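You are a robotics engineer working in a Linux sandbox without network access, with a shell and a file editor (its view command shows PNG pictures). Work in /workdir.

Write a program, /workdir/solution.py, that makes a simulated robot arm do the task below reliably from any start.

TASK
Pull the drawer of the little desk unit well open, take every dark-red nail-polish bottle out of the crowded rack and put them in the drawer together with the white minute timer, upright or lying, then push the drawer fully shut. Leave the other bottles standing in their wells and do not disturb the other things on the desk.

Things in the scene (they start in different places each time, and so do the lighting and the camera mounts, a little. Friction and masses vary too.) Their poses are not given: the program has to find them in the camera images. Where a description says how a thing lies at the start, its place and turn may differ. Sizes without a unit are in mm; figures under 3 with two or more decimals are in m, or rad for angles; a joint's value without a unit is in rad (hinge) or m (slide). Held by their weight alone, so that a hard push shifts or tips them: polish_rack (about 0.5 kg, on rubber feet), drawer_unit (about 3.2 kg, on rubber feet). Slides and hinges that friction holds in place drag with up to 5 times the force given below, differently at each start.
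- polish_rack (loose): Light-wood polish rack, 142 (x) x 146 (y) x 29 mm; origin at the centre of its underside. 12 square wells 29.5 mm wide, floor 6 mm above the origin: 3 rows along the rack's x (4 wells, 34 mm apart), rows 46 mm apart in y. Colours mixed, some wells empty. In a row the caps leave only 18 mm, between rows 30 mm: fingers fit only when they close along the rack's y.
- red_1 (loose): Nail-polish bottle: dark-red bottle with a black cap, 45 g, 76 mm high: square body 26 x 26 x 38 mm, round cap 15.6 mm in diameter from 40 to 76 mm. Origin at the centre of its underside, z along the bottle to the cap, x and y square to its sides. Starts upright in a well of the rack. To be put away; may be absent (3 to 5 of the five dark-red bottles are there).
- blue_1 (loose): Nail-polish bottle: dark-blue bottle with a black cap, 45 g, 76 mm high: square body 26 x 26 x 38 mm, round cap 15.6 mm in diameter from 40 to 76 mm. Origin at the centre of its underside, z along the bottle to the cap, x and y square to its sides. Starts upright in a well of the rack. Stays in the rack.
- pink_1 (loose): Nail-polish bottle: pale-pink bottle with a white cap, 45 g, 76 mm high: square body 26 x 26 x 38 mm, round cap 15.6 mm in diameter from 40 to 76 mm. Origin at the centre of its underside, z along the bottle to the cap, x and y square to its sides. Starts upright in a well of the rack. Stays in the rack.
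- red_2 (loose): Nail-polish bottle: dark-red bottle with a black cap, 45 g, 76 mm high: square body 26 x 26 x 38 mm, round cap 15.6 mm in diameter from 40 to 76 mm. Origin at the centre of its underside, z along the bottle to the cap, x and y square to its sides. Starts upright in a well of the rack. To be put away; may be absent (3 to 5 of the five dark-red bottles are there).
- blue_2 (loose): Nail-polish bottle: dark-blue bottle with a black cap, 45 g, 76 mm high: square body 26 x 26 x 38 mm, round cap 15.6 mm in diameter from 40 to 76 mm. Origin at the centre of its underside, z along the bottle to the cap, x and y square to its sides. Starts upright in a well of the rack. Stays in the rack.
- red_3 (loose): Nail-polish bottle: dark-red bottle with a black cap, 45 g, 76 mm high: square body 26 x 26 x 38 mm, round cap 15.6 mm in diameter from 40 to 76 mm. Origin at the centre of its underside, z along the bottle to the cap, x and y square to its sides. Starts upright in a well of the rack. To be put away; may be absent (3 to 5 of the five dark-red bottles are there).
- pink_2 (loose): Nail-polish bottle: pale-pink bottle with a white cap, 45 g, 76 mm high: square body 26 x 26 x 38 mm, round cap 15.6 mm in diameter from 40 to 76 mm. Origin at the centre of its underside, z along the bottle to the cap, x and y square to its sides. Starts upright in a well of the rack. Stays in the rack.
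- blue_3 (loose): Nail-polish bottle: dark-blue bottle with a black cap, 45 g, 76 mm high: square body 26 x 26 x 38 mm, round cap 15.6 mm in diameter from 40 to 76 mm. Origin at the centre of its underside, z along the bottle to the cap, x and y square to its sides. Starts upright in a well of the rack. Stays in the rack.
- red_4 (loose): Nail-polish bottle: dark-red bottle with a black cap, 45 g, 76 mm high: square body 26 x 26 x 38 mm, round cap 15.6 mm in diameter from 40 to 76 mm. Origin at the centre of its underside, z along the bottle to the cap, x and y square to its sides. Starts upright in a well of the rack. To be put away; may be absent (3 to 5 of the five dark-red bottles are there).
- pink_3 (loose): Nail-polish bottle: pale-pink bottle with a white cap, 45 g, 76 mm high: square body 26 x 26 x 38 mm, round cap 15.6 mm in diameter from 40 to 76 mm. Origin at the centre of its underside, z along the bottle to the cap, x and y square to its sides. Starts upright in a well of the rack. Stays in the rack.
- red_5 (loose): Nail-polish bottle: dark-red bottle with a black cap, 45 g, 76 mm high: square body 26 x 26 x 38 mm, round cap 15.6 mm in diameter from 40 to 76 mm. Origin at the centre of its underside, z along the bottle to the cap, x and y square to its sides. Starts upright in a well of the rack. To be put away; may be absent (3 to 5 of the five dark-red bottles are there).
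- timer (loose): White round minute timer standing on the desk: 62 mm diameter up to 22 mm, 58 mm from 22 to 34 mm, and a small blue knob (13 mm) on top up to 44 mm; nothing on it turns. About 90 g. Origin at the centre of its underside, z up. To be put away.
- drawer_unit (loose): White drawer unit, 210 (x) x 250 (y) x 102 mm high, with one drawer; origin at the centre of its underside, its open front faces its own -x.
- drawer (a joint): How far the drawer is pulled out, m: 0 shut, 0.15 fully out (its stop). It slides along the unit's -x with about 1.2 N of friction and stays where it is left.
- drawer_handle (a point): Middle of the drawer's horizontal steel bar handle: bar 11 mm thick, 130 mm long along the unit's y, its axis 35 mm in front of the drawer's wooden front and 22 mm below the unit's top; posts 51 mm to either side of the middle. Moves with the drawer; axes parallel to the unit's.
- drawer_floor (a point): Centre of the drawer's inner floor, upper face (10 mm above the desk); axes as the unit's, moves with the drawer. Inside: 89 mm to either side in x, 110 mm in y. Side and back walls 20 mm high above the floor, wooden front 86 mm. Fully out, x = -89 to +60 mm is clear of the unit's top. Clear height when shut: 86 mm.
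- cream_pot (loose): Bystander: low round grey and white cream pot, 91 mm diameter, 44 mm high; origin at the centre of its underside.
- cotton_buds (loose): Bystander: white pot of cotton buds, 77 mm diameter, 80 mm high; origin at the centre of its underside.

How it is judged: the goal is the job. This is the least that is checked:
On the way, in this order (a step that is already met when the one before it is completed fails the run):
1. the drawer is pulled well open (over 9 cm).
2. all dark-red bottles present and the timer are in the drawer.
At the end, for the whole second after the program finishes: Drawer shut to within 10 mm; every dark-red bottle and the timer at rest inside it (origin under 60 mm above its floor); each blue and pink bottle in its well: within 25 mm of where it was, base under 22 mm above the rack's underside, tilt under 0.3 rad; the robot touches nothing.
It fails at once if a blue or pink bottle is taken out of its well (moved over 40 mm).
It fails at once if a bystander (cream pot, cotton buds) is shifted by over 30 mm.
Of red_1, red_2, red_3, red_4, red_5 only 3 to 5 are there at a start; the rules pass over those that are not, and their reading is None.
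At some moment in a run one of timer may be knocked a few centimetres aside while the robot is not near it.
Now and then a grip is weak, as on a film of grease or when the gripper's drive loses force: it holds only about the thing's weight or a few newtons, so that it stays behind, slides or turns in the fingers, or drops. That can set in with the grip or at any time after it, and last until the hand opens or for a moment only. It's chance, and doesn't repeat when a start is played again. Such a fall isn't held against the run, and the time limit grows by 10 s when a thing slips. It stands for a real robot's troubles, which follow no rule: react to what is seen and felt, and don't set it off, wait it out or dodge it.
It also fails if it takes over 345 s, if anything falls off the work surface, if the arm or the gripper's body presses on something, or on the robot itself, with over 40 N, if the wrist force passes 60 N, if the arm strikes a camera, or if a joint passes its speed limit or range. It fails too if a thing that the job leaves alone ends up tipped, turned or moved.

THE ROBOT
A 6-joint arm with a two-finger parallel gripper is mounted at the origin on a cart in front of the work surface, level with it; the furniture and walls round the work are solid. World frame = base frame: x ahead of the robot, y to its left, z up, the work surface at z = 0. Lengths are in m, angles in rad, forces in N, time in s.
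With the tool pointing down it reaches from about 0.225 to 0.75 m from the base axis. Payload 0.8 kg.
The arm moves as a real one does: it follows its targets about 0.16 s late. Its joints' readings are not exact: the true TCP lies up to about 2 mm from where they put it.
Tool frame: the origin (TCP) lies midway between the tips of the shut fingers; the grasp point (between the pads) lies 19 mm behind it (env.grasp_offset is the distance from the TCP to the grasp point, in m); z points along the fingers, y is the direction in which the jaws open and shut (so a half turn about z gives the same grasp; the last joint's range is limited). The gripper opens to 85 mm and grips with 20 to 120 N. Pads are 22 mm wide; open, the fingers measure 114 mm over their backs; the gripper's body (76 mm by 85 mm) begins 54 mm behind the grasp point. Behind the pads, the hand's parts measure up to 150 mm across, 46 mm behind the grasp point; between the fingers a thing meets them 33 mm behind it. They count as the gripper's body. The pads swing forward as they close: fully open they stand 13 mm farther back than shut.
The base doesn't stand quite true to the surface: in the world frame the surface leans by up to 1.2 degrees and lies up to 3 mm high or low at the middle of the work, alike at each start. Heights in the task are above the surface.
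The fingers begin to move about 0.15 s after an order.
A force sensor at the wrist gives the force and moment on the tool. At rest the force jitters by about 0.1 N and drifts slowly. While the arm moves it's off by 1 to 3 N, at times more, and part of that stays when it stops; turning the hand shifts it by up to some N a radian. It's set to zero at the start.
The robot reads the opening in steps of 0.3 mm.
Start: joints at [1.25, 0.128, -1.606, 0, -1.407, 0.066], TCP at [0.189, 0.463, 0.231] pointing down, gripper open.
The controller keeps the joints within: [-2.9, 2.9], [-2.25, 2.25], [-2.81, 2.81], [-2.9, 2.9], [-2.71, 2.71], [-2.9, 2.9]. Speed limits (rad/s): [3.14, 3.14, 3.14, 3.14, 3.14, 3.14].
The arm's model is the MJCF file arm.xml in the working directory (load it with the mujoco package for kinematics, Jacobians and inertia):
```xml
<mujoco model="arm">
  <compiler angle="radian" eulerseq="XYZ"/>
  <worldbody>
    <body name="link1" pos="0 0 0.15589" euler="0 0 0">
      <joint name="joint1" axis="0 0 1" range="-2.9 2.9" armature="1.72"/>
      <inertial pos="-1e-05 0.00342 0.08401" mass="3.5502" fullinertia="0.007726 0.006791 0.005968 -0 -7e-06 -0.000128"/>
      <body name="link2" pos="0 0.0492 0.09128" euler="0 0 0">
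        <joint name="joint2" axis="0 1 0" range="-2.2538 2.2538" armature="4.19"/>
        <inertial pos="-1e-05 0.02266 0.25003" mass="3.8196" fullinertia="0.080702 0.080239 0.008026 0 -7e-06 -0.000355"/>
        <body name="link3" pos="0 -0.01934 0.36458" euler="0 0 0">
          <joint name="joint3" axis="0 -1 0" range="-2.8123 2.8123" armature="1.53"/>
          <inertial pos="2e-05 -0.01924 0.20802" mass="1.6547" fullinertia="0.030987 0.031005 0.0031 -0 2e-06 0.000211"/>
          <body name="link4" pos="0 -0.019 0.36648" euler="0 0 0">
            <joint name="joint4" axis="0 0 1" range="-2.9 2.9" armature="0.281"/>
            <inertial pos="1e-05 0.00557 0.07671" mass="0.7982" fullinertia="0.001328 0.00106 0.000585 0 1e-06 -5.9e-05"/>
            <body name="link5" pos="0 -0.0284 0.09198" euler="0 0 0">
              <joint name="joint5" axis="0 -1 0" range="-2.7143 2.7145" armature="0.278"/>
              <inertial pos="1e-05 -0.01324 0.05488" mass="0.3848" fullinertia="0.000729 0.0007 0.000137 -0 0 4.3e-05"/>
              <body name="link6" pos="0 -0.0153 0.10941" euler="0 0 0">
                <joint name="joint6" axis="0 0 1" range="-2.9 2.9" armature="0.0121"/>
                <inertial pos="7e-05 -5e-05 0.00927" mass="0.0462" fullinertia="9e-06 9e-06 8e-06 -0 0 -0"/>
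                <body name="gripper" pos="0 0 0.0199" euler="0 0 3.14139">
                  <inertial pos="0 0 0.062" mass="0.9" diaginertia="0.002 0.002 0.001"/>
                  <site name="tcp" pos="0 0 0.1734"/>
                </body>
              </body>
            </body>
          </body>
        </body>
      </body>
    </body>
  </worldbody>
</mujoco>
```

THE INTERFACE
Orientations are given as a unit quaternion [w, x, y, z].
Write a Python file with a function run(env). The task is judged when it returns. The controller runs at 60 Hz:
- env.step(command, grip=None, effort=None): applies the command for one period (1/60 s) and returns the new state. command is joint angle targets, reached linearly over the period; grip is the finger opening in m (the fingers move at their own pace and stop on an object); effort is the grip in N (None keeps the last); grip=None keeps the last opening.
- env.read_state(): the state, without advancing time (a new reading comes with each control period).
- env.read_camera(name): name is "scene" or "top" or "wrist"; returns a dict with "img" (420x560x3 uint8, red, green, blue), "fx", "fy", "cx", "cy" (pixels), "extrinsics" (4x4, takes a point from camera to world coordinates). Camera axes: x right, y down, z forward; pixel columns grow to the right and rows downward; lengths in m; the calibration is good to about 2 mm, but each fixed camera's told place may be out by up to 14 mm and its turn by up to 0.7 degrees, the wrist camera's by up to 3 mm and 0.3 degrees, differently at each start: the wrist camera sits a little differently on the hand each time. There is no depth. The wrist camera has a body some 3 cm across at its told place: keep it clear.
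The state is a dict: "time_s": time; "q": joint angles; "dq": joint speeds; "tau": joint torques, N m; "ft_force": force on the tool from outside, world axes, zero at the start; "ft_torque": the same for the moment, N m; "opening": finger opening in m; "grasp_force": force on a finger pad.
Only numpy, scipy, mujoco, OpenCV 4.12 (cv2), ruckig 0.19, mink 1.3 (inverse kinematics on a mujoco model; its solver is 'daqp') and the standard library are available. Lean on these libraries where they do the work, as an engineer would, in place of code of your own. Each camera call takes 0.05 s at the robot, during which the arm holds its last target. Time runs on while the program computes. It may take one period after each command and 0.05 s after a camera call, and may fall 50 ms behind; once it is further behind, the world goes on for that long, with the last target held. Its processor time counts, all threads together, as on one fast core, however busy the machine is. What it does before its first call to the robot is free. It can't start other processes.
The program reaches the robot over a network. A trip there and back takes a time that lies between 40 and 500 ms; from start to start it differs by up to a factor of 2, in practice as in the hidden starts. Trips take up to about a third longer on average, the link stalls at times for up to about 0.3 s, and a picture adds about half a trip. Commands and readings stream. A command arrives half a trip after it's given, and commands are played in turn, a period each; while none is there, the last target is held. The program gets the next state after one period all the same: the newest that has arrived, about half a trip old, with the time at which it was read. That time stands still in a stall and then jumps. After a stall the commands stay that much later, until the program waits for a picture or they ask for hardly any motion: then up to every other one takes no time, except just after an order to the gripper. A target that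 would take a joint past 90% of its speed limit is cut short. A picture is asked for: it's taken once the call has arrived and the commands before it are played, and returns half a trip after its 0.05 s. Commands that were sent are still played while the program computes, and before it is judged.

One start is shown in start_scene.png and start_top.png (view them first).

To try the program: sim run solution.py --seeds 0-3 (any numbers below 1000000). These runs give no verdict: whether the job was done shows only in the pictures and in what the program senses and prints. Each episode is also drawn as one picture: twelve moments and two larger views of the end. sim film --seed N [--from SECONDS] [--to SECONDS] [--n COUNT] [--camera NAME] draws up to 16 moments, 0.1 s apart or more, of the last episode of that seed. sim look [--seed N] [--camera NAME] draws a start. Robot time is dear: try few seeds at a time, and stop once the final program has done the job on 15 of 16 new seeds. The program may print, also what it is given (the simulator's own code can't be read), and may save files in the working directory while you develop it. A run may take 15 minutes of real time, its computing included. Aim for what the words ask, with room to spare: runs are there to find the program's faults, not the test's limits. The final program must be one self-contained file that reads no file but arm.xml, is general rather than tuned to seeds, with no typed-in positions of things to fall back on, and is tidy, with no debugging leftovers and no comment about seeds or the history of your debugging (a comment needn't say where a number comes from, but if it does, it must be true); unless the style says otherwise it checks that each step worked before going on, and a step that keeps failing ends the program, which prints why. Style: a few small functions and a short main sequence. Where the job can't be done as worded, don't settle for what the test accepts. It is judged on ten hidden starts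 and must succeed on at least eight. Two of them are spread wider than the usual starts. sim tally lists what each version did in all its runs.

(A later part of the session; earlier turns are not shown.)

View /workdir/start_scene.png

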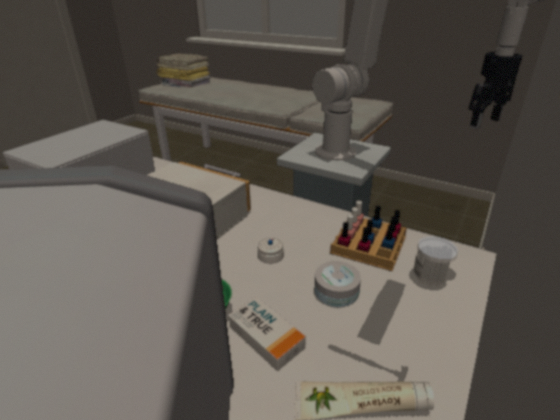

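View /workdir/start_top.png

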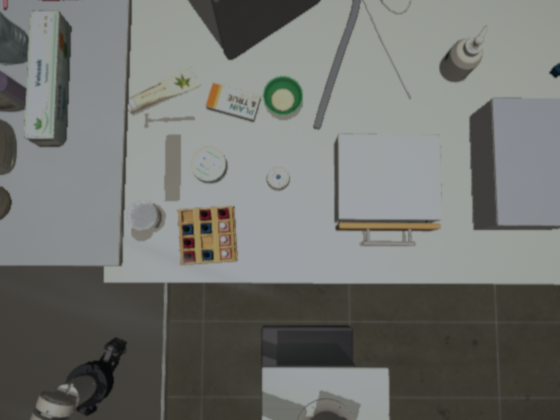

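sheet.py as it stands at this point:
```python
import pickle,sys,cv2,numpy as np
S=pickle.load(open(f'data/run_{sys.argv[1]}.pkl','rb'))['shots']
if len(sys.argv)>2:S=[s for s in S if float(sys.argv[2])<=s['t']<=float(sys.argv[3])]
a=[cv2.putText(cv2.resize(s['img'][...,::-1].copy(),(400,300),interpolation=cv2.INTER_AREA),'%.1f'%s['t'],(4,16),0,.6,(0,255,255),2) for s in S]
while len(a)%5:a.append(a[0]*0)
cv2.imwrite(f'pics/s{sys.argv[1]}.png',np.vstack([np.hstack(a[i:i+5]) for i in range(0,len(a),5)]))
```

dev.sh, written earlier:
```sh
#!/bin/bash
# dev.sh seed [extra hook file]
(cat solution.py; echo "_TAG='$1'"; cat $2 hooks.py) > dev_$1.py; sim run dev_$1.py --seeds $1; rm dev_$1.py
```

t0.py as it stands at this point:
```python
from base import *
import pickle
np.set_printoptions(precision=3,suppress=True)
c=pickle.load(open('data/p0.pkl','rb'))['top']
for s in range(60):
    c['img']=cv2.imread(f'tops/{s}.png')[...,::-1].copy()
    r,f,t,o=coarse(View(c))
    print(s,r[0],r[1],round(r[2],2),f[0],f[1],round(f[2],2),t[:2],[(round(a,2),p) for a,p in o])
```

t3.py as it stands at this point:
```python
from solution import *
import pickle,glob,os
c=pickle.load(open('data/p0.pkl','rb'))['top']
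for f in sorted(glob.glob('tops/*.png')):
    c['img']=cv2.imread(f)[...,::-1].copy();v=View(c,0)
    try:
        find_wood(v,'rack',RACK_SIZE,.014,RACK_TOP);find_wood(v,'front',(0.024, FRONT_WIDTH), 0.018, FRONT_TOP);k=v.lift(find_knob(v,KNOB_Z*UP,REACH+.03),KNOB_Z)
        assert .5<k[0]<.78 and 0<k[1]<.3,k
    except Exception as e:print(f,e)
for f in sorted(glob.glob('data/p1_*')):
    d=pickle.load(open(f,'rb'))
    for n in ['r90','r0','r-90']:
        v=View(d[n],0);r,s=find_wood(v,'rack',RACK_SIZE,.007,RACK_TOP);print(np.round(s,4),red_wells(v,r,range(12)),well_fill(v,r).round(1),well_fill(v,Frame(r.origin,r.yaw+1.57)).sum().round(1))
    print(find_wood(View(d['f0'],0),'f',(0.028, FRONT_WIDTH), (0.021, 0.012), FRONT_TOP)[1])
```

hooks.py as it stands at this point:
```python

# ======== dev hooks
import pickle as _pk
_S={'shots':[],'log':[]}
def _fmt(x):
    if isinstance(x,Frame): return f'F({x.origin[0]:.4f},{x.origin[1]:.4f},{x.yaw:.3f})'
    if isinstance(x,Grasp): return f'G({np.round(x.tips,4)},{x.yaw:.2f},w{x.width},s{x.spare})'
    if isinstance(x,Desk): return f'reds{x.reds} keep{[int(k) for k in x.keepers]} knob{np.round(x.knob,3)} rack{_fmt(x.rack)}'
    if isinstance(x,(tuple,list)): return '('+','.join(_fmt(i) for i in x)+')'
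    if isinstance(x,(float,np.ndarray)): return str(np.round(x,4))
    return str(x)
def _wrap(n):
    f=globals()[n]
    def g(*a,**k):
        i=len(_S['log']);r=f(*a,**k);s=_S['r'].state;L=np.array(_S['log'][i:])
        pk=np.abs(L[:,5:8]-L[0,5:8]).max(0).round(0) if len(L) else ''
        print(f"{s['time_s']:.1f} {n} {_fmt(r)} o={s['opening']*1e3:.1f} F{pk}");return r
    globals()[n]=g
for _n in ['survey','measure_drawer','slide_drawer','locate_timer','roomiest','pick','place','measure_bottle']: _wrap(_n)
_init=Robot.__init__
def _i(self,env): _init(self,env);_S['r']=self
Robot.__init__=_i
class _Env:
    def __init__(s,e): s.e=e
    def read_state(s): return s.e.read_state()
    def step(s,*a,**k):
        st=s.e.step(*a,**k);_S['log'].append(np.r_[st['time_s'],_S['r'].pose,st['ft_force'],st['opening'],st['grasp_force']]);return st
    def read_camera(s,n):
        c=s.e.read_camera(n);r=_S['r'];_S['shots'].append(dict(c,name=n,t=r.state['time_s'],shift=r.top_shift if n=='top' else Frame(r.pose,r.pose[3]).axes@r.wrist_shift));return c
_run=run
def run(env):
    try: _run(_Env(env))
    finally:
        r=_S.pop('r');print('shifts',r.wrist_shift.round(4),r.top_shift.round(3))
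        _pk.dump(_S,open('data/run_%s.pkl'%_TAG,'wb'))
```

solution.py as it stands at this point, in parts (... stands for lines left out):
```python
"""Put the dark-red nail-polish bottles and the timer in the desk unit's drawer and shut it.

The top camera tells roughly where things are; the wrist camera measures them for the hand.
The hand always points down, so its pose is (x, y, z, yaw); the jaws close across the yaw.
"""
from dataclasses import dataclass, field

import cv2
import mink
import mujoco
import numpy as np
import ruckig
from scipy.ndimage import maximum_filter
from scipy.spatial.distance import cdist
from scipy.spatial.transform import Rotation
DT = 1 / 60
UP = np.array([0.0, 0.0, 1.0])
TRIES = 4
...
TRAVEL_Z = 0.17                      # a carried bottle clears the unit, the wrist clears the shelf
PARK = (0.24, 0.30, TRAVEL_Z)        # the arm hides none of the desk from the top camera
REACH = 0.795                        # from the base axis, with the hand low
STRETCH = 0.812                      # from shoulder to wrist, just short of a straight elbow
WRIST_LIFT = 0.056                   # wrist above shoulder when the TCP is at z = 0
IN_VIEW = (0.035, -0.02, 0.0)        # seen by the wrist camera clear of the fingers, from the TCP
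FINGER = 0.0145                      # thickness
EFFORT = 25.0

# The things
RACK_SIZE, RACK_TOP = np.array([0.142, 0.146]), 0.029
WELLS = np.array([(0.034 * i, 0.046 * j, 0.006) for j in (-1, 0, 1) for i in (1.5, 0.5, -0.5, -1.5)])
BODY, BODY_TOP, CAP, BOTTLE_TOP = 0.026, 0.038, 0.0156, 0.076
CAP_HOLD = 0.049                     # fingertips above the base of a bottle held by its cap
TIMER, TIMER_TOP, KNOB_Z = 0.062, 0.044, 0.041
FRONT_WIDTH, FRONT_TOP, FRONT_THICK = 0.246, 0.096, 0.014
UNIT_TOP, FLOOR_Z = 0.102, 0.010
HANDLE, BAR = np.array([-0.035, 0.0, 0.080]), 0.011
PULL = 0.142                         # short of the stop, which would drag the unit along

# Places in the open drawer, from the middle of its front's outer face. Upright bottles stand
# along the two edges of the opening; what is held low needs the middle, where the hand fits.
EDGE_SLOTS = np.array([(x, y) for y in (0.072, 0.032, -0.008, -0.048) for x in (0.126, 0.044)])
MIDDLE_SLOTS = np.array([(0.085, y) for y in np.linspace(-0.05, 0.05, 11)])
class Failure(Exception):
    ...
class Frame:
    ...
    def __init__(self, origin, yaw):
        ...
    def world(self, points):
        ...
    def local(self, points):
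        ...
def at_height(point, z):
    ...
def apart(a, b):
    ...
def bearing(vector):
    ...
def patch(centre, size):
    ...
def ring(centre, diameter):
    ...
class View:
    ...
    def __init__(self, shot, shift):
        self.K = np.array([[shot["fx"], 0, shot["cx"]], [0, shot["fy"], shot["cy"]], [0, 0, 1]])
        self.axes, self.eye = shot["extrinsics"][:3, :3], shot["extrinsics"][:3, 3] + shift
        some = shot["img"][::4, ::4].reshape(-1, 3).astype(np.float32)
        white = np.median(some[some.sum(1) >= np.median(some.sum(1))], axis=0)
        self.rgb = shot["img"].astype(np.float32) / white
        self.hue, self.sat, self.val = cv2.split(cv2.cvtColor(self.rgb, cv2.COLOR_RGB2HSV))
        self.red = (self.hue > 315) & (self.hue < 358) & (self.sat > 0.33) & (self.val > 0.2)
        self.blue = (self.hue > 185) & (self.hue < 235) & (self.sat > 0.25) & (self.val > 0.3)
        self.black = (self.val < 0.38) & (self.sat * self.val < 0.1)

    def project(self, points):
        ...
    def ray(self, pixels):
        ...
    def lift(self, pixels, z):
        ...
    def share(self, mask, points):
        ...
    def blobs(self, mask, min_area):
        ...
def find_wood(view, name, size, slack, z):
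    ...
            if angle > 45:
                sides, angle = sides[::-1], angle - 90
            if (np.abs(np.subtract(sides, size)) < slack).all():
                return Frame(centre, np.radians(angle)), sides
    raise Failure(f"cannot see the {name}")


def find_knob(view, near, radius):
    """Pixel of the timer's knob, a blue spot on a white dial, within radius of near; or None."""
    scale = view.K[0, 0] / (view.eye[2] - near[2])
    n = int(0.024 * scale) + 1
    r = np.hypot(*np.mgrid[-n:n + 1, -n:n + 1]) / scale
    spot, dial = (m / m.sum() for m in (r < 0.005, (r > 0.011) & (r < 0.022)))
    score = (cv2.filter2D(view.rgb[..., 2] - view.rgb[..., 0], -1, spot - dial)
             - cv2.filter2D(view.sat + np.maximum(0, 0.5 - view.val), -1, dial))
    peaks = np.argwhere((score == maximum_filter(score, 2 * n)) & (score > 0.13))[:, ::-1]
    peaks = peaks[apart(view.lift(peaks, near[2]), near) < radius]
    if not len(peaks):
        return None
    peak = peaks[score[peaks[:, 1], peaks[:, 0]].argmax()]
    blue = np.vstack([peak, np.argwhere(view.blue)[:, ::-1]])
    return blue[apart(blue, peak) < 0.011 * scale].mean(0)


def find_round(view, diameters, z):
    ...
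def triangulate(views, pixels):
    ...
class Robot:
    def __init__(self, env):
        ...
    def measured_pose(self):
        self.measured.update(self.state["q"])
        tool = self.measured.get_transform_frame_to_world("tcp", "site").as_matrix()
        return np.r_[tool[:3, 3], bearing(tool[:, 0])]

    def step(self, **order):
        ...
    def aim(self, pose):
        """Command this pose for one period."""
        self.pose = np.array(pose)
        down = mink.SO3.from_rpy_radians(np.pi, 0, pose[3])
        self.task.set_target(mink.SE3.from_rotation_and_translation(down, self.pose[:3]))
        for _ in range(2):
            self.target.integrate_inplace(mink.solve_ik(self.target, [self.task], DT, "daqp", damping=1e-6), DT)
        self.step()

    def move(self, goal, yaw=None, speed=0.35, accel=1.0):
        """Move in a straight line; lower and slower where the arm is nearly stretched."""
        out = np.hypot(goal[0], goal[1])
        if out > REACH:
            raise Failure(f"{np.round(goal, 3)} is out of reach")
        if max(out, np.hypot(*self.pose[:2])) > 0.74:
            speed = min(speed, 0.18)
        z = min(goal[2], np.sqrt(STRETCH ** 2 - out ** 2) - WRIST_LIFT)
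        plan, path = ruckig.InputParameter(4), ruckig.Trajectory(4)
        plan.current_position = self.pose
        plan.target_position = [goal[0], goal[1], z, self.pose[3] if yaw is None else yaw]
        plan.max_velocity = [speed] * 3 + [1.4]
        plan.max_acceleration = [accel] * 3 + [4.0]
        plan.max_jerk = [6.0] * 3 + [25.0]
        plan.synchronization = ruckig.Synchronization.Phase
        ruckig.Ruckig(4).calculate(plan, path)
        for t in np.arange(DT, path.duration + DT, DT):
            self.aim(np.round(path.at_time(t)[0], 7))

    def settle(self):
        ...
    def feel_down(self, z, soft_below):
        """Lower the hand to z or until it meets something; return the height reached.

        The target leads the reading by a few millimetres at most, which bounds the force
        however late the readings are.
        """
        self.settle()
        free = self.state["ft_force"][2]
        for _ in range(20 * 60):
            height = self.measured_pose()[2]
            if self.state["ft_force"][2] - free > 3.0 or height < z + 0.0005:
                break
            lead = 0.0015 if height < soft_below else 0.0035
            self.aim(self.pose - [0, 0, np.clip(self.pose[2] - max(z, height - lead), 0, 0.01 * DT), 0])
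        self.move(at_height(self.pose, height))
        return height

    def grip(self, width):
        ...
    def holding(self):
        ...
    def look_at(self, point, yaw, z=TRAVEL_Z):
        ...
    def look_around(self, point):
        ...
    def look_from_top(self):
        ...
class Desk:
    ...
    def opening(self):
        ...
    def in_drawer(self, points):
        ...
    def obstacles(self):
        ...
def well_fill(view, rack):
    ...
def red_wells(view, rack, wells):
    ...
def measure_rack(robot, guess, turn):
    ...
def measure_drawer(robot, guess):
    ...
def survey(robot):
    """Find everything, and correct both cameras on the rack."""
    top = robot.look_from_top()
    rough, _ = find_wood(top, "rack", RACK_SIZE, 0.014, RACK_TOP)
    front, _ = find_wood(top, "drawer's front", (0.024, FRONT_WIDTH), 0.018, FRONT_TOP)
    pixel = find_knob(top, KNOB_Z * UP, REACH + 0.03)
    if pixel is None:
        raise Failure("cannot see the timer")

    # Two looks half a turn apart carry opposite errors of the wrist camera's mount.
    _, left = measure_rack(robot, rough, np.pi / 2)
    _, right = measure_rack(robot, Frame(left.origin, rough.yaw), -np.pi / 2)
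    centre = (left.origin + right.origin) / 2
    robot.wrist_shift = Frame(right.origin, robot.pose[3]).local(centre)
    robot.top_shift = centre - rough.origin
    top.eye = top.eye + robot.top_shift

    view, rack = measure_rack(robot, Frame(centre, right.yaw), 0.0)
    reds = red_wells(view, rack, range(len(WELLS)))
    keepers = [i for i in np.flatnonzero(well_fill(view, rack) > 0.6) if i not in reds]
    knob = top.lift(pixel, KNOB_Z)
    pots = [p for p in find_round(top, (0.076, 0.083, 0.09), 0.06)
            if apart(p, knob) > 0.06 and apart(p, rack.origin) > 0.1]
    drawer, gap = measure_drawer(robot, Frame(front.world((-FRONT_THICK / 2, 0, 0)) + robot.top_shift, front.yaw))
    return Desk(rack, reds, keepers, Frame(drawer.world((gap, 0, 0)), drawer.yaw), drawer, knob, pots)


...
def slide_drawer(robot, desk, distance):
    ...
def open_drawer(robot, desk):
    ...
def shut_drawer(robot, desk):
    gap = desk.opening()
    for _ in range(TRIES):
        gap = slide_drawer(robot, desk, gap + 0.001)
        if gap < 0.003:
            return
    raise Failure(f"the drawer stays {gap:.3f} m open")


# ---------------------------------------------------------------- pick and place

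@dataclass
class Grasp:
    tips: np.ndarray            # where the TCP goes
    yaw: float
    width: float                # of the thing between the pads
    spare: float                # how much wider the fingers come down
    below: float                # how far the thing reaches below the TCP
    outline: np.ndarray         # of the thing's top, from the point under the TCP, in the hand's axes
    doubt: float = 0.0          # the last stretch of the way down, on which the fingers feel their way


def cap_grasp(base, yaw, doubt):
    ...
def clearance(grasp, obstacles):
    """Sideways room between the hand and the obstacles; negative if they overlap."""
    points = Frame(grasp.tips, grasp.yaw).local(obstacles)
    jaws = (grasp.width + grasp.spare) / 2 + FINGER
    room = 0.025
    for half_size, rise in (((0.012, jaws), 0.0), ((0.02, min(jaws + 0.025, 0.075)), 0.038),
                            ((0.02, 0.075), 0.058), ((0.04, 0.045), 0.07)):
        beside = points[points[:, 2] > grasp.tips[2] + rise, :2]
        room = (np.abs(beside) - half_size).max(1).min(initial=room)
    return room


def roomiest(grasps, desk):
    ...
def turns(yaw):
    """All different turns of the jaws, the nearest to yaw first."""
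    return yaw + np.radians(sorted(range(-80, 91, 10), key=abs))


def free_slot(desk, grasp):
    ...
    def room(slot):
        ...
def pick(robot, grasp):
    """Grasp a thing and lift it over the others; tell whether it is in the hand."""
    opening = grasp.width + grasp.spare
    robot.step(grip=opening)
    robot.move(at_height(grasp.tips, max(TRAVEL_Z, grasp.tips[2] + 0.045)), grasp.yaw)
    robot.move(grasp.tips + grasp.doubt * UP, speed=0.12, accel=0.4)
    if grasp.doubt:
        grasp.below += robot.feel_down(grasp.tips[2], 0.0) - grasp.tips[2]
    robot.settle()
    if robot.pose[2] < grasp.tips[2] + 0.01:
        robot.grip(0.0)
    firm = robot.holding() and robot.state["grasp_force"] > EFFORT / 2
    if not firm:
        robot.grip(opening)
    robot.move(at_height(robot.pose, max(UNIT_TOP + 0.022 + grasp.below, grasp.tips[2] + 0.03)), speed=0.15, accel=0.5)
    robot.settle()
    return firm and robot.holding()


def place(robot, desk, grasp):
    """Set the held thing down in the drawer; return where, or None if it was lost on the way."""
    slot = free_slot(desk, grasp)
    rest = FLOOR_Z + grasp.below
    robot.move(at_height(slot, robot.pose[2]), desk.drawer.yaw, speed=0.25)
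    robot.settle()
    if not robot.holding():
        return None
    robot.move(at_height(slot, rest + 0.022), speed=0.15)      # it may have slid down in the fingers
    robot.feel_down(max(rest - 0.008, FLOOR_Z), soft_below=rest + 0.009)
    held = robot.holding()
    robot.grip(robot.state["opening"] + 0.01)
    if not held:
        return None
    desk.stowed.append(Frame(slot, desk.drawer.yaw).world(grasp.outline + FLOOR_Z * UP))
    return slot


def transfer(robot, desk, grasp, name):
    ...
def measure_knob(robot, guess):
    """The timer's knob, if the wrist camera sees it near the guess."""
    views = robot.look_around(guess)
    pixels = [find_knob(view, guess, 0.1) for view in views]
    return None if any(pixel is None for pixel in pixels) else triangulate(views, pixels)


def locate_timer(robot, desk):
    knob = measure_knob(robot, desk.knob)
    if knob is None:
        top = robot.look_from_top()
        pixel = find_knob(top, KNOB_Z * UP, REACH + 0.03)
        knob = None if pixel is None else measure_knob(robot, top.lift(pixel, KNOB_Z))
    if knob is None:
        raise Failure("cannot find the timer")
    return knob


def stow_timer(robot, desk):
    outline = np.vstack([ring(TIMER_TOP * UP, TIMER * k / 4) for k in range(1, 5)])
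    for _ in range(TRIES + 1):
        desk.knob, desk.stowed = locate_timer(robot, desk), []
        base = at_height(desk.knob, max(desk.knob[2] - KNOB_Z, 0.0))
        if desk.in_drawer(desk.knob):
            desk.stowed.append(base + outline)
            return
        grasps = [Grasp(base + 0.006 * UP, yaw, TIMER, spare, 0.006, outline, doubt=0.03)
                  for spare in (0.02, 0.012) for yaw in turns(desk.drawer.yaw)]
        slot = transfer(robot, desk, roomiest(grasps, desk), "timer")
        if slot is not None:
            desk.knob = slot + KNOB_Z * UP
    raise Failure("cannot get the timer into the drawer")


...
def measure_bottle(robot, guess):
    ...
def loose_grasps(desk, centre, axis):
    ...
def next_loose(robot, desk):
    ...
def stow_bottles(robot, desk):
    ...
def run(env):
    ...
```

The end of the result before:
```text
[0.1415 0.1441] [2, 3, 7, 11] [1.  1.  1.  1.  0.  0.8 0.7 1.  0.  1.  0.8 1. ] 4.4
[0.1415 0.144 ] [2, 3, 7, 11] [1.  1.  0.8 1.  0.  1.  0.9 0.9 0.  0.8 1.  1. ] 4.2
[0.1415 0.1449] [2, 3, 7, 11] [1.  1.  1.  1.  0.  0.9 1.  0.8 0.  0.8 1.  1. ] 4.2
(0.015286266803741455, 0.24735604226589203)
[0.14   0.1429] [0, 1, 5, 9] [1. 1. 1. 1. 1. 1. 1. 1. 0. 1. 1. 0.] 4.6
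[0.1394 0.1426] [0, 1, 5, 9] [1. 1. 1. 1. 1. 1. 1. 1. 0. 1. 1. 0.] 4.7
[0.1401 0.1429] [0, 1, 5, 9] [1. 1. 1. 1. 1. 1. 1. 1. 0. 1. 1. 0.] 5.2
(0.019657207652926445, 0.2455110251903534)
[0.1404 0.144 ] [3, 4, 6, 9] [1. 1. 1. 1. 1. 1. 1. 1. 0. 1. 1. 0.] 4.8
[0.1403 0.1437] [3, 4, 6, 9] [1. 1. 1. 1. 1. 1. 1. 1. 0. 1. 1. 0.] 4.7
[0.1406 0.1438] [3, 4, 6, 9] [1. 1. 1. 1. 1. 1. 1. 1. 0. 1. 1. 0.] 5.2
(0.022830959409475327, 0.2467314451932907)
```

```bash
cd /workdir; time ./dev.sh 14; python3 sheet.py 14
```

View /workdir/pics/s14.png

```text
seed 14: ran (33.14 s)
  peaks (forces smoothed over 0.04 s; joint_speed as a share of its limit): {'wrist_N': 3.18, 'joint_speed': 0.55}
  printed:
    14.9 measure_drawer (F(0.5073,-0.0482,0.071),0.009) o=85.3 F[2. 2. 1.]
    14.9 survey reds[1, 6, 7, 9] keep[0, 2, 3, 4, 10, 11] knob[0.658 0.159 0.041] rackF(0.5469,0.2808,0.260) o=85.3 F[2. 2. 2.]
    26.4 measure_drawer (F(0.3752,-0.0568,0.071),0.0258) o=24.0 F[2. 1. 3.]
    26.4 slide_drawer 0.0258 o=24.0 F[3. 2. 3.]
    31.1 locate_timer [0.6672 0.124  0.0421] o=24.0 F[3. 2. 2.]
    Gave up: no room for the fingers at [0.667 0.124 0.007]
    shifts [0.0008 0.0005 0.    ] [ 0.006 -0.013  0.   ]
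seed 14 drawn, picture: /workdir/pics/film_6_14.png
1 run

real	1m10.576s
user	0m0.054s
sys	0m0.018s
```

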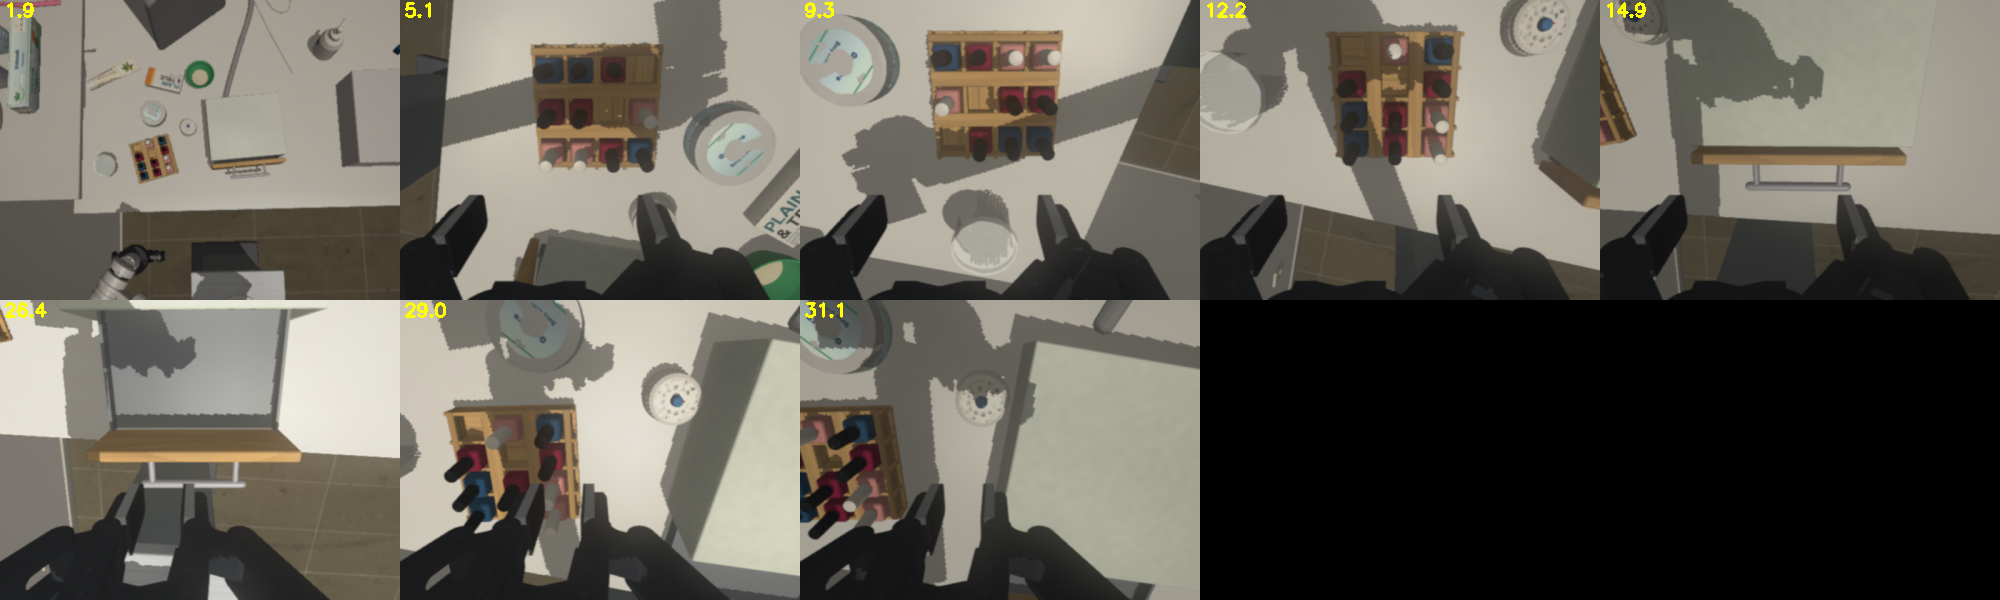

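```bash
cd /workdir; cat > ed.py <<'E'
def edit(pairs,f='solution.py'):
    s=open(f).read()
    for a,b in pairs:
        assert s.count(a)==1,(s.count(a),a)
        s=s.replace(a,b)
    open(f,'w').write(s)
E
python3 - <<'E'
from ed import edit
edit([
("The hand always points down, so its pose is (x, y, z, yaw); the jaws close across the yaw.",
 "The hand points down. Its pose is (x, y, z, yaw, lean): the jaws close across the yaw, and a\nlean tips the hand's body back about the jaws' axis."),
("EFFORT = 25.0\n","LEAN = 0.21                          # lets the fingers take a thing that stands against a wall\nEFFORT = 25.0\n"),
("bearing(tool[:, 0])]","bearing(tool[:, 0]), np.arcsin(tool[2, 0])]"),
("from_rpy_radians(np.pi, 0, pose[3])","from_rpy_radians(np.pi, -pose[4], pose[3])"),
("def move(self, goal, yaw=None, speed","def move(self, goal, yaw=None, lean=0.0, speed"),
('''"""Move in a straight line; lower and slower where the arm is nearly stretched."""''','''"""Move in a straight line, lower and slower at full stretch; without a yaw, don't turn."""'''),
("ruckig.InputParameter(4), ruckig.Trajectory(4)","ruckig.InputParameter(5), ruckig.Trajectory(5)"),
("z, self.pose[3] if yaw is None else yaw]","z, *(self.pose[3:] if yaw is None else (yaw, lean))]"),
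("+ [1.4]","+ [1.4, 0.5]"),("+ [4.0]","+ [4.0, 2.0]"),("+ [25.0]","+ [25.0, 12.0]"),("Ruckig(4)","Ruckig(5)"),
("0.01 * DT), 0])","0.01 * DT), 0, 0])"),
("feel their way\n","feel their way\n    lean: float = 0.0\n"),
("""        beside = points[points[:, 2] > grasp.tips[2] + rise, :2]
""","""        lowest = grasp.tips[2] + rise - grasp.lean * half_size[0]
        beside = points[points[:, 2] > lowest, :2] + (grasp.lean * rise, 0)
"""),
("room = 0.025","room = 0.018"),
("range(-80, 91, 10)","range(-100, 101, 10)"),
('"""All different turns of the jaws, the','"""Turns of the jaws to either side, the'),
("grasp.tips[2] + 0.045)), grasp.yaw)","grasp.tips[2] + 0.045)), grasp.yaw, grasp.lean)"),
("desk.drawer.yaw, speed=0.25","desk.drawer.yaw, grasp.lean, speed=0.25"),
("""outline, doubt=0.03)
                  for spare in (0.02, 0.012) for yaw""","""outline, 0.03, lean)
                  for spare in (0.02, 0.012) for lean in (0.0, LEAN) for yaw"""),
("""    score = (cv2.filter2D(view.rgb[..., 2] - view.rgb[..., 0], -1, spot - dial)
             - cv2.filter2D(view.sat + np.maximum(0, 0.5 - view.val), -1, dial))
""","""    blueness = (view.rgb[..., 2] - view.rgb[..., 0]) / (view.val + 0.3)
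    score = (cv2.filter2D(blueness, -1, spot - dial)
             - cv2.filter2D(1.5 * view.sat + np.maximum(0, 0.4 - view.val), -1, dial))
"""),
("(self.sat > 0.25) & (self.val > 0.3)","(self.sat > 0.22) & (self.val > 0.2)"),
])
E
cat > t4.py <<'E'
from solution import *
import pickle,glob,inspect,solution
src=inspect.getsource(find_knob).replace("(score > 0.13)","(score > -0.1)").replace("    if not len(peaks)","    return np.sort(score[peaks[:,1],peaks[:,0]])[::-1][:2].round(2)\n    if not len(peaks)")
exec(src)
c=pickle.load(open('data/p0.pkl','rb'))['top'];o=[]
for f in sorted(glob.glob('tops/*.png')):
    c['img']=cv2.imread(f)[...,::-1].copy();o.append(find_knob(View(c,0),KNOB_Z*UP,REACH+.03))
o=np.array(o);print(np.sort(o[:,0])[:10],np.sort(o[:,1])[-10:])
for s in pickle.load(open('data/run_14.pkl','rb'))['shots']:print(s['t'],find_knob(View(s,0),KNOB_Z*UP,.83))
E
python3 t4.py; ./dev.sh 14; python3 sheet.py 14 28 400
```

View /workdir/pics/s14.png

```text
[0.13 0.13 0.14 0.15 0.15 0.15 0.15 0.16 0.16 0.16] [0.04 0.04 0.04 0.04 0.06 0.07 0.07 0.07 0.08 0.08]
1.925 [0.25 0.07]
5.0833 [0.09 0.03]
9.2833 [0.04 0.02]
12.225 [ 0.31 -0.  ]
14.9333 [0.23 0.  ]
26.4083 [-0.04 -0.04]
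28.9583 [0.27 0.  ]
31.075 [ 0.15 -0.01]
seed 14: ran (158.03 s)
  peaks (forces smoothed over 0.04 s; joint_speed as a share of its limit): {'wrist_N': 11.75, 'joint_speed': 0.73}
  printed:
    14.9 measure_drawer (F(0.5073,-0.0482,0.071),0.009) o=85.3 F[0. 2. 2.]
    14.9 survey reds[1, 6, 7, 9] keep[0, 2, 3, 4, 10, 11] knob[0.658 0.159 0.041] rackF(0.5469,0.2808,0.260) o=85.3 F[0. 2. 2.]
    26.4 measure_drawer (F(0.3751,-0.0568,0.071),0.0258) o=24.0 F[0. 2. 1.]
    26.4 slide_drawer 0.0258 o=24.0 F[0. 3. 2.]
    31.1 locate_timer [0.6673 0.1241 0.042 ] o=24.0 F[0. 3. 2.]
    31.1 roomiest G([0.6673 0.1241 0.007 ],-1.50,w0.062,s0.02) o=24.0 F
    43.6 pick True o=60.7 F[0. 3. 3.]
    53.7 place [ 0.4635 -0.1006  0.01  ] o=69.7 F[0. 3. 2.]
    58.5 locate_timer [ 0.462  -0.102   0.0491] o=70.6 F[0. 3. 2.]
    67.5 pick True o=15.2 F[0. 2. 1.]
    80.2 place [0.4957 0.024  0.01  ] o=25.2 F[0. 1. 3.]
    88.7 pick True o=14.7 F[0. 1. 1.]
    98.6 place [0.4139 0.0181 0.01  ] o=24.0 F[0. 2. 2.]
    107.1 pick True o=14.9 F[0. 1. 2.]
    119.7 place [ 0.4985 -0.0159  0.01  ] o=24.6 F[0. 2. 2.]
    128.5 pick True o=14.7 F[0. 1. 1.]
    138.6 place [ 0.4167 -0.0218  0.01  ] o=24.0 F[0. 2. 2.]
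    155.9 measure_drawer (F(0.5178,-0.0475,0.071),-0.0012) o=24.0 F[0. 2. 1.]
    155.9 slide_drawer -0.0012 o=24.0 F[0. 4. 4.]
    Drawer shut on the timer and 4 of 4 red bottles.
    shifts [0.0008 0.0004 0.    ] [ 0.006 -0.013  0.   ]
seed 14 drawn, picture: /workdir/pics/film_7_14.png
1 run
```

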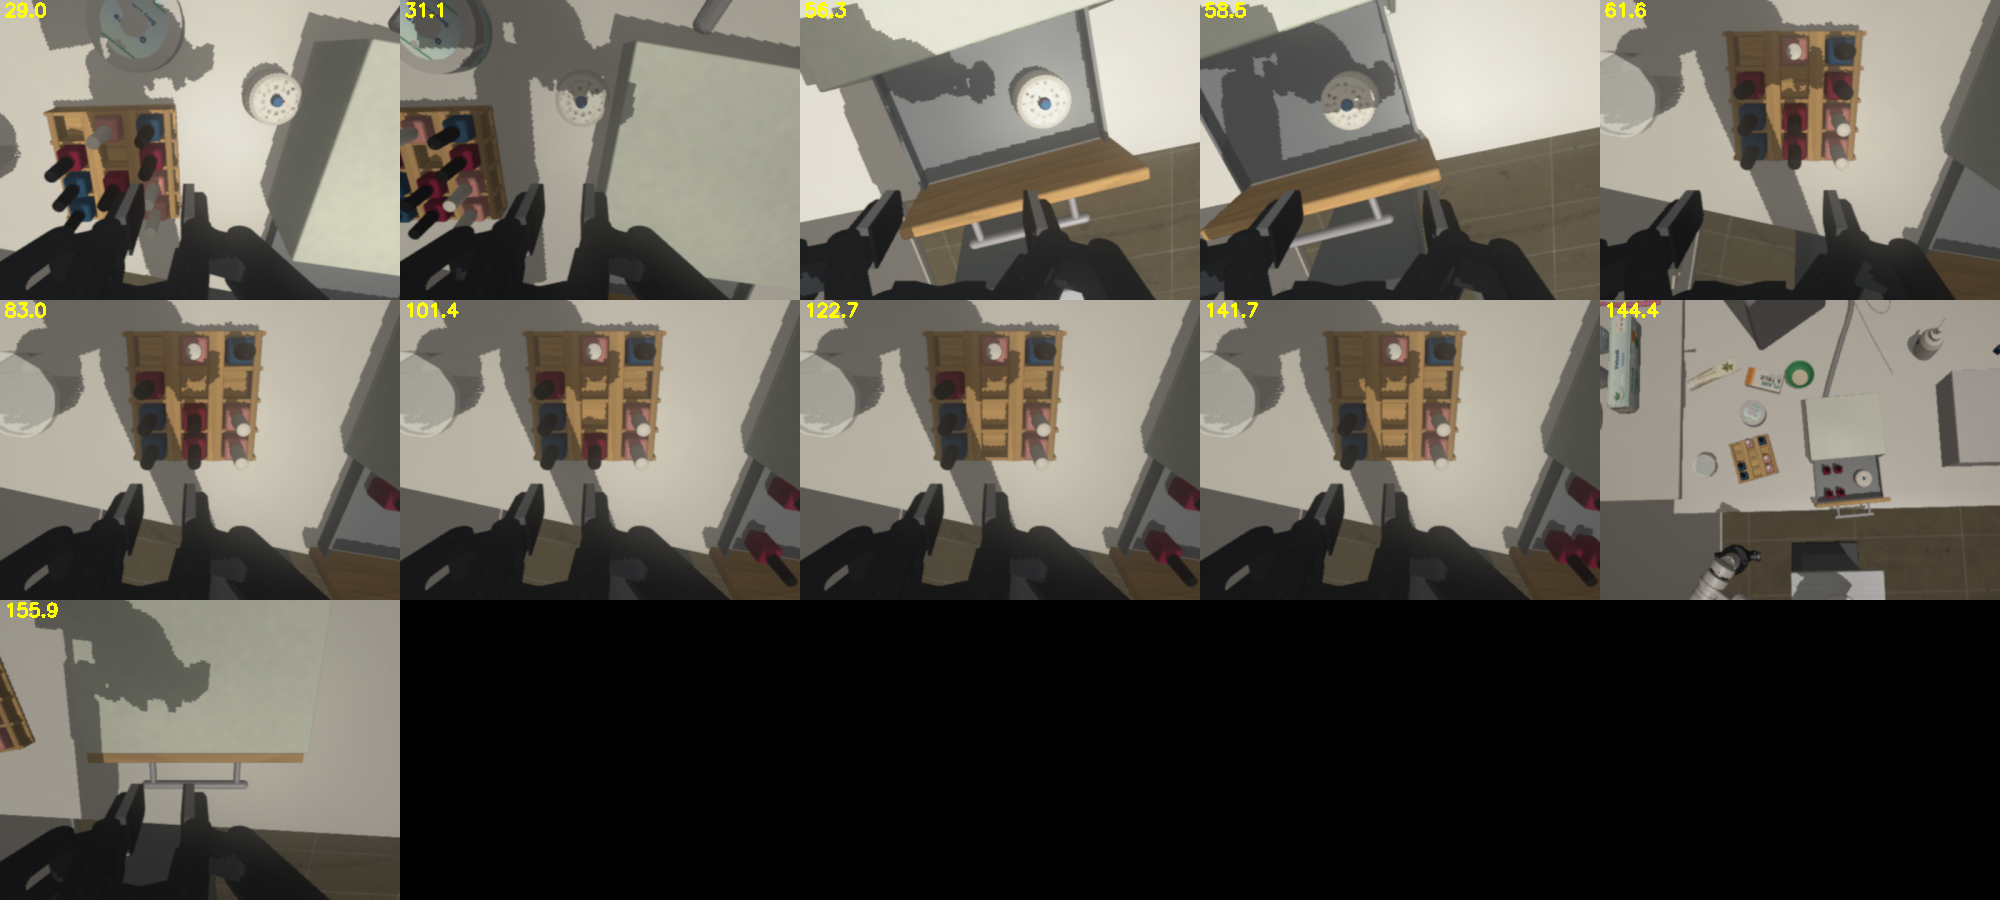

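```bash
cd /workdir; sed -i 's/L\[:,5:8\]-L\[0,5:8\]/L[:,6:9]-L[0,6:9]/' hooks.py; python3 - <<'E'
from ed import edit
edit([("0.246, 0.096, 0.014","0.246, 0.096, 0.013"),
("def find_knob(view, near, radius):","def find_knob(view, near=KNOB_Z * UP, radius=REACH + 0.03, contrast=0.07):"),
("score > 0.13","score > contrast"),
("    pixel = find_knob(top, KNOB_Z * UP, REACH + 0.03)\n    if","    pixel = find_knob(top)\n    if"),
("find_knob(top, KNOB_Z * UP, REACH + 0.03)","find_knob(top)"),
("find_knob(view, guess, 0.1)","find_knob(view, guess, radius=0.09, contrast=0.1)")])
E
time (for s in 1 23 25 59; do ./dev.sh $s > log_$s.txt 2>&1 & done; wait); cat log_{1,23,25,59}.txt
```

```text
seed 1: ran (202.95 s, 0.05 s of it while the program computed)
  peaks (forces smoothed over 0.04 s; joint_speed as a share of its limit): {'wrist_N': 10.79, 'joint_speed': 0.68}
  printed:
    14.9 measure_drawer (F(0.5244,-0.2202,-0.018),0.0123) o=85.3 F[3. 2. 3.]
    14.9 survey reds[0, 5, 7, 9, 11] keep[1, 2, 3, 4, 6, 10] knob[0.697 0.067 0.041] rackF(0.5419,0.1857,0.327) o=85.3 F[9. 6. 3.]
    26.0 measure_drawer (F(0.3955,-0.2170,-0.018),0.0268) o=24.0 F[6. 3. 2.]
    26.0 slide_drawer 0.0268 o=24.0 F[13.  4.  7.]
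    30.8 locate_timer [0.6964 0.0654 0.041 ] o=24.0 F[2. 2. 1.]
    30.8 roomiest G([0.6964 0.0654 0.006 ],-0.02,w0.062,s0.02) o=24.0 F
    41.7 pick True o=60.9 F[ 2.  1. 13.]
    51.7 place [ 0.4796 -0.2686  0.01  ] o=70.6 F[ 3.  3. 11.]
    56.3 locate_timer [ 0.4792 -0.2691  0.0506] o=70.9 F[3. 3. 2.]
    65.1 pick False o=0.0 F[2. 1. 4.]
    65 s: lost hold of the bottle
    77.8 pick True o=14.7 F[2. 2. 3.]
    90.0 place [ 0.5228 -0.1473  0.01  ] o=24.0 F[2. 2. 3.]
    103.8 pick True o=14.7 F[1. 1. 1.]
    113.6 place [ 0.4408 -0.1458  0.01  ] o=23.7 F[ 4.  3. 11.]
    127.3 pick True o=14.7 F[1. 2. 2.]
    136.4 place [ 0.5221 -0.1873  0.01  ] o=24.0 F[4. 2. 9.]
    150.3 pick True o=14.7 F[2. 1. 2.]
    160.5 place [ 0.4401 -0.1858  0.01  ] o=23.7 F[ 4.  3. 10.]
    174.3 pick True o=14.7 F[2. 1. 2.]
    183.6 place [ 0.5214 -0.2273  0.01  ] o=24.0 F[4. 3. 9.]
    200.8 measure_drawer (F(0.5367,-0.2204,-0.018),-0.0001) o=24.0 F[7. 4. 3.]
    200.8 slide_drawer -0.0001 o=24.0 F[8. 3. 7.]
    Drawer shut on the timer and 5 of 5 red bottles.
    shifts [ 0.0011 -0.002   0.    ] [ 0.013 -0.018  0.   ]
seed 1 drawn, picture: /workdir/pics/film_11_1.png
1 run
seed 23: ran (164.81 s)
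  peaks (forces smoothed over 0.04 s; joint_speed as a share of its limit): {'wrist_N': 11.19, 'joint_speed': 0.71}
  printed:
    15.0 measure_drawer (F(0.5094,-0.1720,-0.081),0.0104) o=85.3 F[2. 2. 2.]
    15.0 survey reds[3, 4, 6, 9] keep[0, 1, 2, 5, 7, 10] knob[0.631 0.054 0.041] rackF(0.5381,0.3490,-0.261) o=85.3 F[11.  9.  2.]
    26.0 measure_drawer (F(0.3781,-0.1609,-0.081),0.0277) o=24.0 F[ 2. 10.  2.]
    26.0 slide_drawer 0.0277 o=24.0 F[ 7. 10.  5.]
    30.5 locate_timer [0.6238 0.0511 0.1165] o=24.0 F[2. 2. 2.]
    30.5 roomiest G([0.6238 0.0511 0.0815],-0.08,w0.062,s0.02) o=24.0 F
    41.8 pick False o=82.0 F[2. 2. 1.]
    42 s: lost hold of the timer
    45.6 locate_timer [0.5702 0.048  0.0395] o=82.0 F[2. 2. 2.]
    45.6 roomiest G([0.5702 0.048  0.006 ],-0.08,w0.062,s0.02) o=82.0 F
    56.5 pick True o=60.7 F[ 2.  2. 14.]
    65.8 place [ 0.4588 -0.2176  0.01  ] o=69.7 F[ 3.  3. 11.]
    70.3 locate_timer [ 0.459  -0.2185  0.0508] o=70.6 F[2. 1. 2.]
    79.5 pick True o=14.7 F[1. 2. 2.]
    88.3 place [ 0.5095 -0.0993  0.01  ] o=23.7 F[ 2.  2. 10.]
    97.5 pick True o=14.7 F[1. 2. 3.]
    107.5 place [ 0.4278 -0.0927  0.01  ] o=23.7 F[ 2.  3. 12.]
    116.5 pick True o=14.7 F[1. 1. 1.]
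    126.0 place [ 0.5063 -0.1392  0.01  ] o=24.0 F[2. 2. 9.]
    135.2 pick True o=14.7 F[1. 1. 2.]
    145.2 place [ 0.4246 -0.1325  0.01  ] o=23.7 F[ 2.  3. 12.]
    162.8 measure_drawer (F(0.5198,-0.1727,-0.081),-0.0001) o=24.0 F[2. 8. 2.]
    162.8 slide_drawer -0.0001 o=24.0 F[5. 9. 5.]
    Drawer shut on the timer and 4 of 4 red bottles.
    shifts [0.0011 0.0009 0.    ] [0.    0.011 0.   ]
seed 23 drawn, picture: /workdir/pics/film_9_23.png
1 run
seed 25: ran (32.29 s, 0.05 s of it while the program computed)
  peaks (forces smoothed over 0.04 s; joint_speed as a share of its limit): {'wrist_N': 6.89, 'joint_speed': 0.62}
  printed:
    14.5 measure_drawer (F(0.5241,-0.1247,0.098),0.0093) o=85.3 F[2. 2. 1.]
    14.5 survey reds[0, 6, 9] keep[1, 3, 4, 7, 10, 11] knob[0.709 0.124 0.041] rackF(0.5127,0.1779,-0.082) o=85.3 F[2. 3. 2.]
    25.5 measure_drawer (F(0.3920,-0.1355,0.098),0.0276) o=24.0 F[1. 2. 3.]
    25.5 slide_drawer 0.0276 o=24.0 F[6. 3. 5.]
    30.2 locate_timer [0.7078 0.1202 0.0396] o=24.0 F[2. 3. 2.]
    Gave up: no room for the fingers at [0.708 0.12  0.006]
    shifts [ 0.0006 -0.0024  0.    ] [0.016 0.004 0.   ]
seed 25 drawn, picture: /workdir/pics/film_8_25.png
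1 run
seed 59: ran (149.51 s)
  peaks (forces smoothed over 0.04 s; joint_speed as a share of its limit): {'wrist_N': 12.5, 'joint_speed': 0.81}
  printed:
    13.7 measure_drawer (F(0.4701,-0.1161,0.151),0.0032) o=85.3 F[1. 1. 3.]
    13.7 survey reds[2, 4, 5, 10] keep[0, 1, 3, 6, 9, 11] knob[0.669 0.214 0.041] rackF(0.5178,0.1954,-0.071) o=85.3 F[4. 9. 3.]
    24.4 measure_drawer (F(0.3338,-0.1357,0.151),0.0266) o=24.0 F[5. 5. 2.]
    24.4 slide_drawer 0.0266 o=24.0 F[5. 8. 6.]
    28.9 locate_timer [0.6209 0.215  0.0368] o=24.0 F[3. 3. 2.]
    28.9 roomiest G([0.6209 0.215  0.006 ],-0.02,w0.062,s0.02) o=24.0 F
    39.2 pick True o=60.7 F[2. 3. 2.]
    48.4 place [ 0.4254 -0.1723  0.01  ] o=70.0 F[ 3.  3. 12.]
    52.8 locate_timer [ 0.4251 -0.1731  0.0469] o=70.6 F[2. 3. 2.]
    60.9 pick True o=14.7 F[1. 2. 2.]
    69.1 place [ 0.4476 -0.0456  0.01  ] o=23.7 F[ 2.  3. 11.]
    77.5 pick True o=14.7 F[2. 2. 2.]
    86.9 place [ 0.3665 -0.0579  0.01  ] o=24.0 F[ 2.  3. 13.]
    95.0 pick True o=14.7 F[1. 2. 3.]
    103.7 place [ 0.4536 -0.0851  0.01  ] o=24.0 F[2. 3. 8.]
    111.7 pick True o=14.9 F[1. 1. 1.]
    123.0 place [ 0.3725 -0.0974  0.01  ] o=24.0 F[2. 2. 3.]
    139.2 measure_drawer (F(0.4745,-0.1155,0.151),0.0031) o=24.0 F[5. 5. 1.]
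    139.2 slide_drawer 0.0031 o=24.0 F[11.  6.  6.]
    147.7 measure_drawer (F(0.4779,-0.1150,0.151),-0.0002) o=24.0 F[6. 4. 2.]
    147.7 slide_drawer -0.0002 o=24.0 F[10.  6.  3.]
    Drawer shut on the timer and 4 of 4 red bottles.
    shifts [-0.0012 -0.0011  0.    ] [0.008 0.011 0.   ]
seed 59 drawn, picture: /workdir/pics/film_10_59.png
1 run

real	6m38.211s
user	0m0.214s
sys	0m0.087s
```

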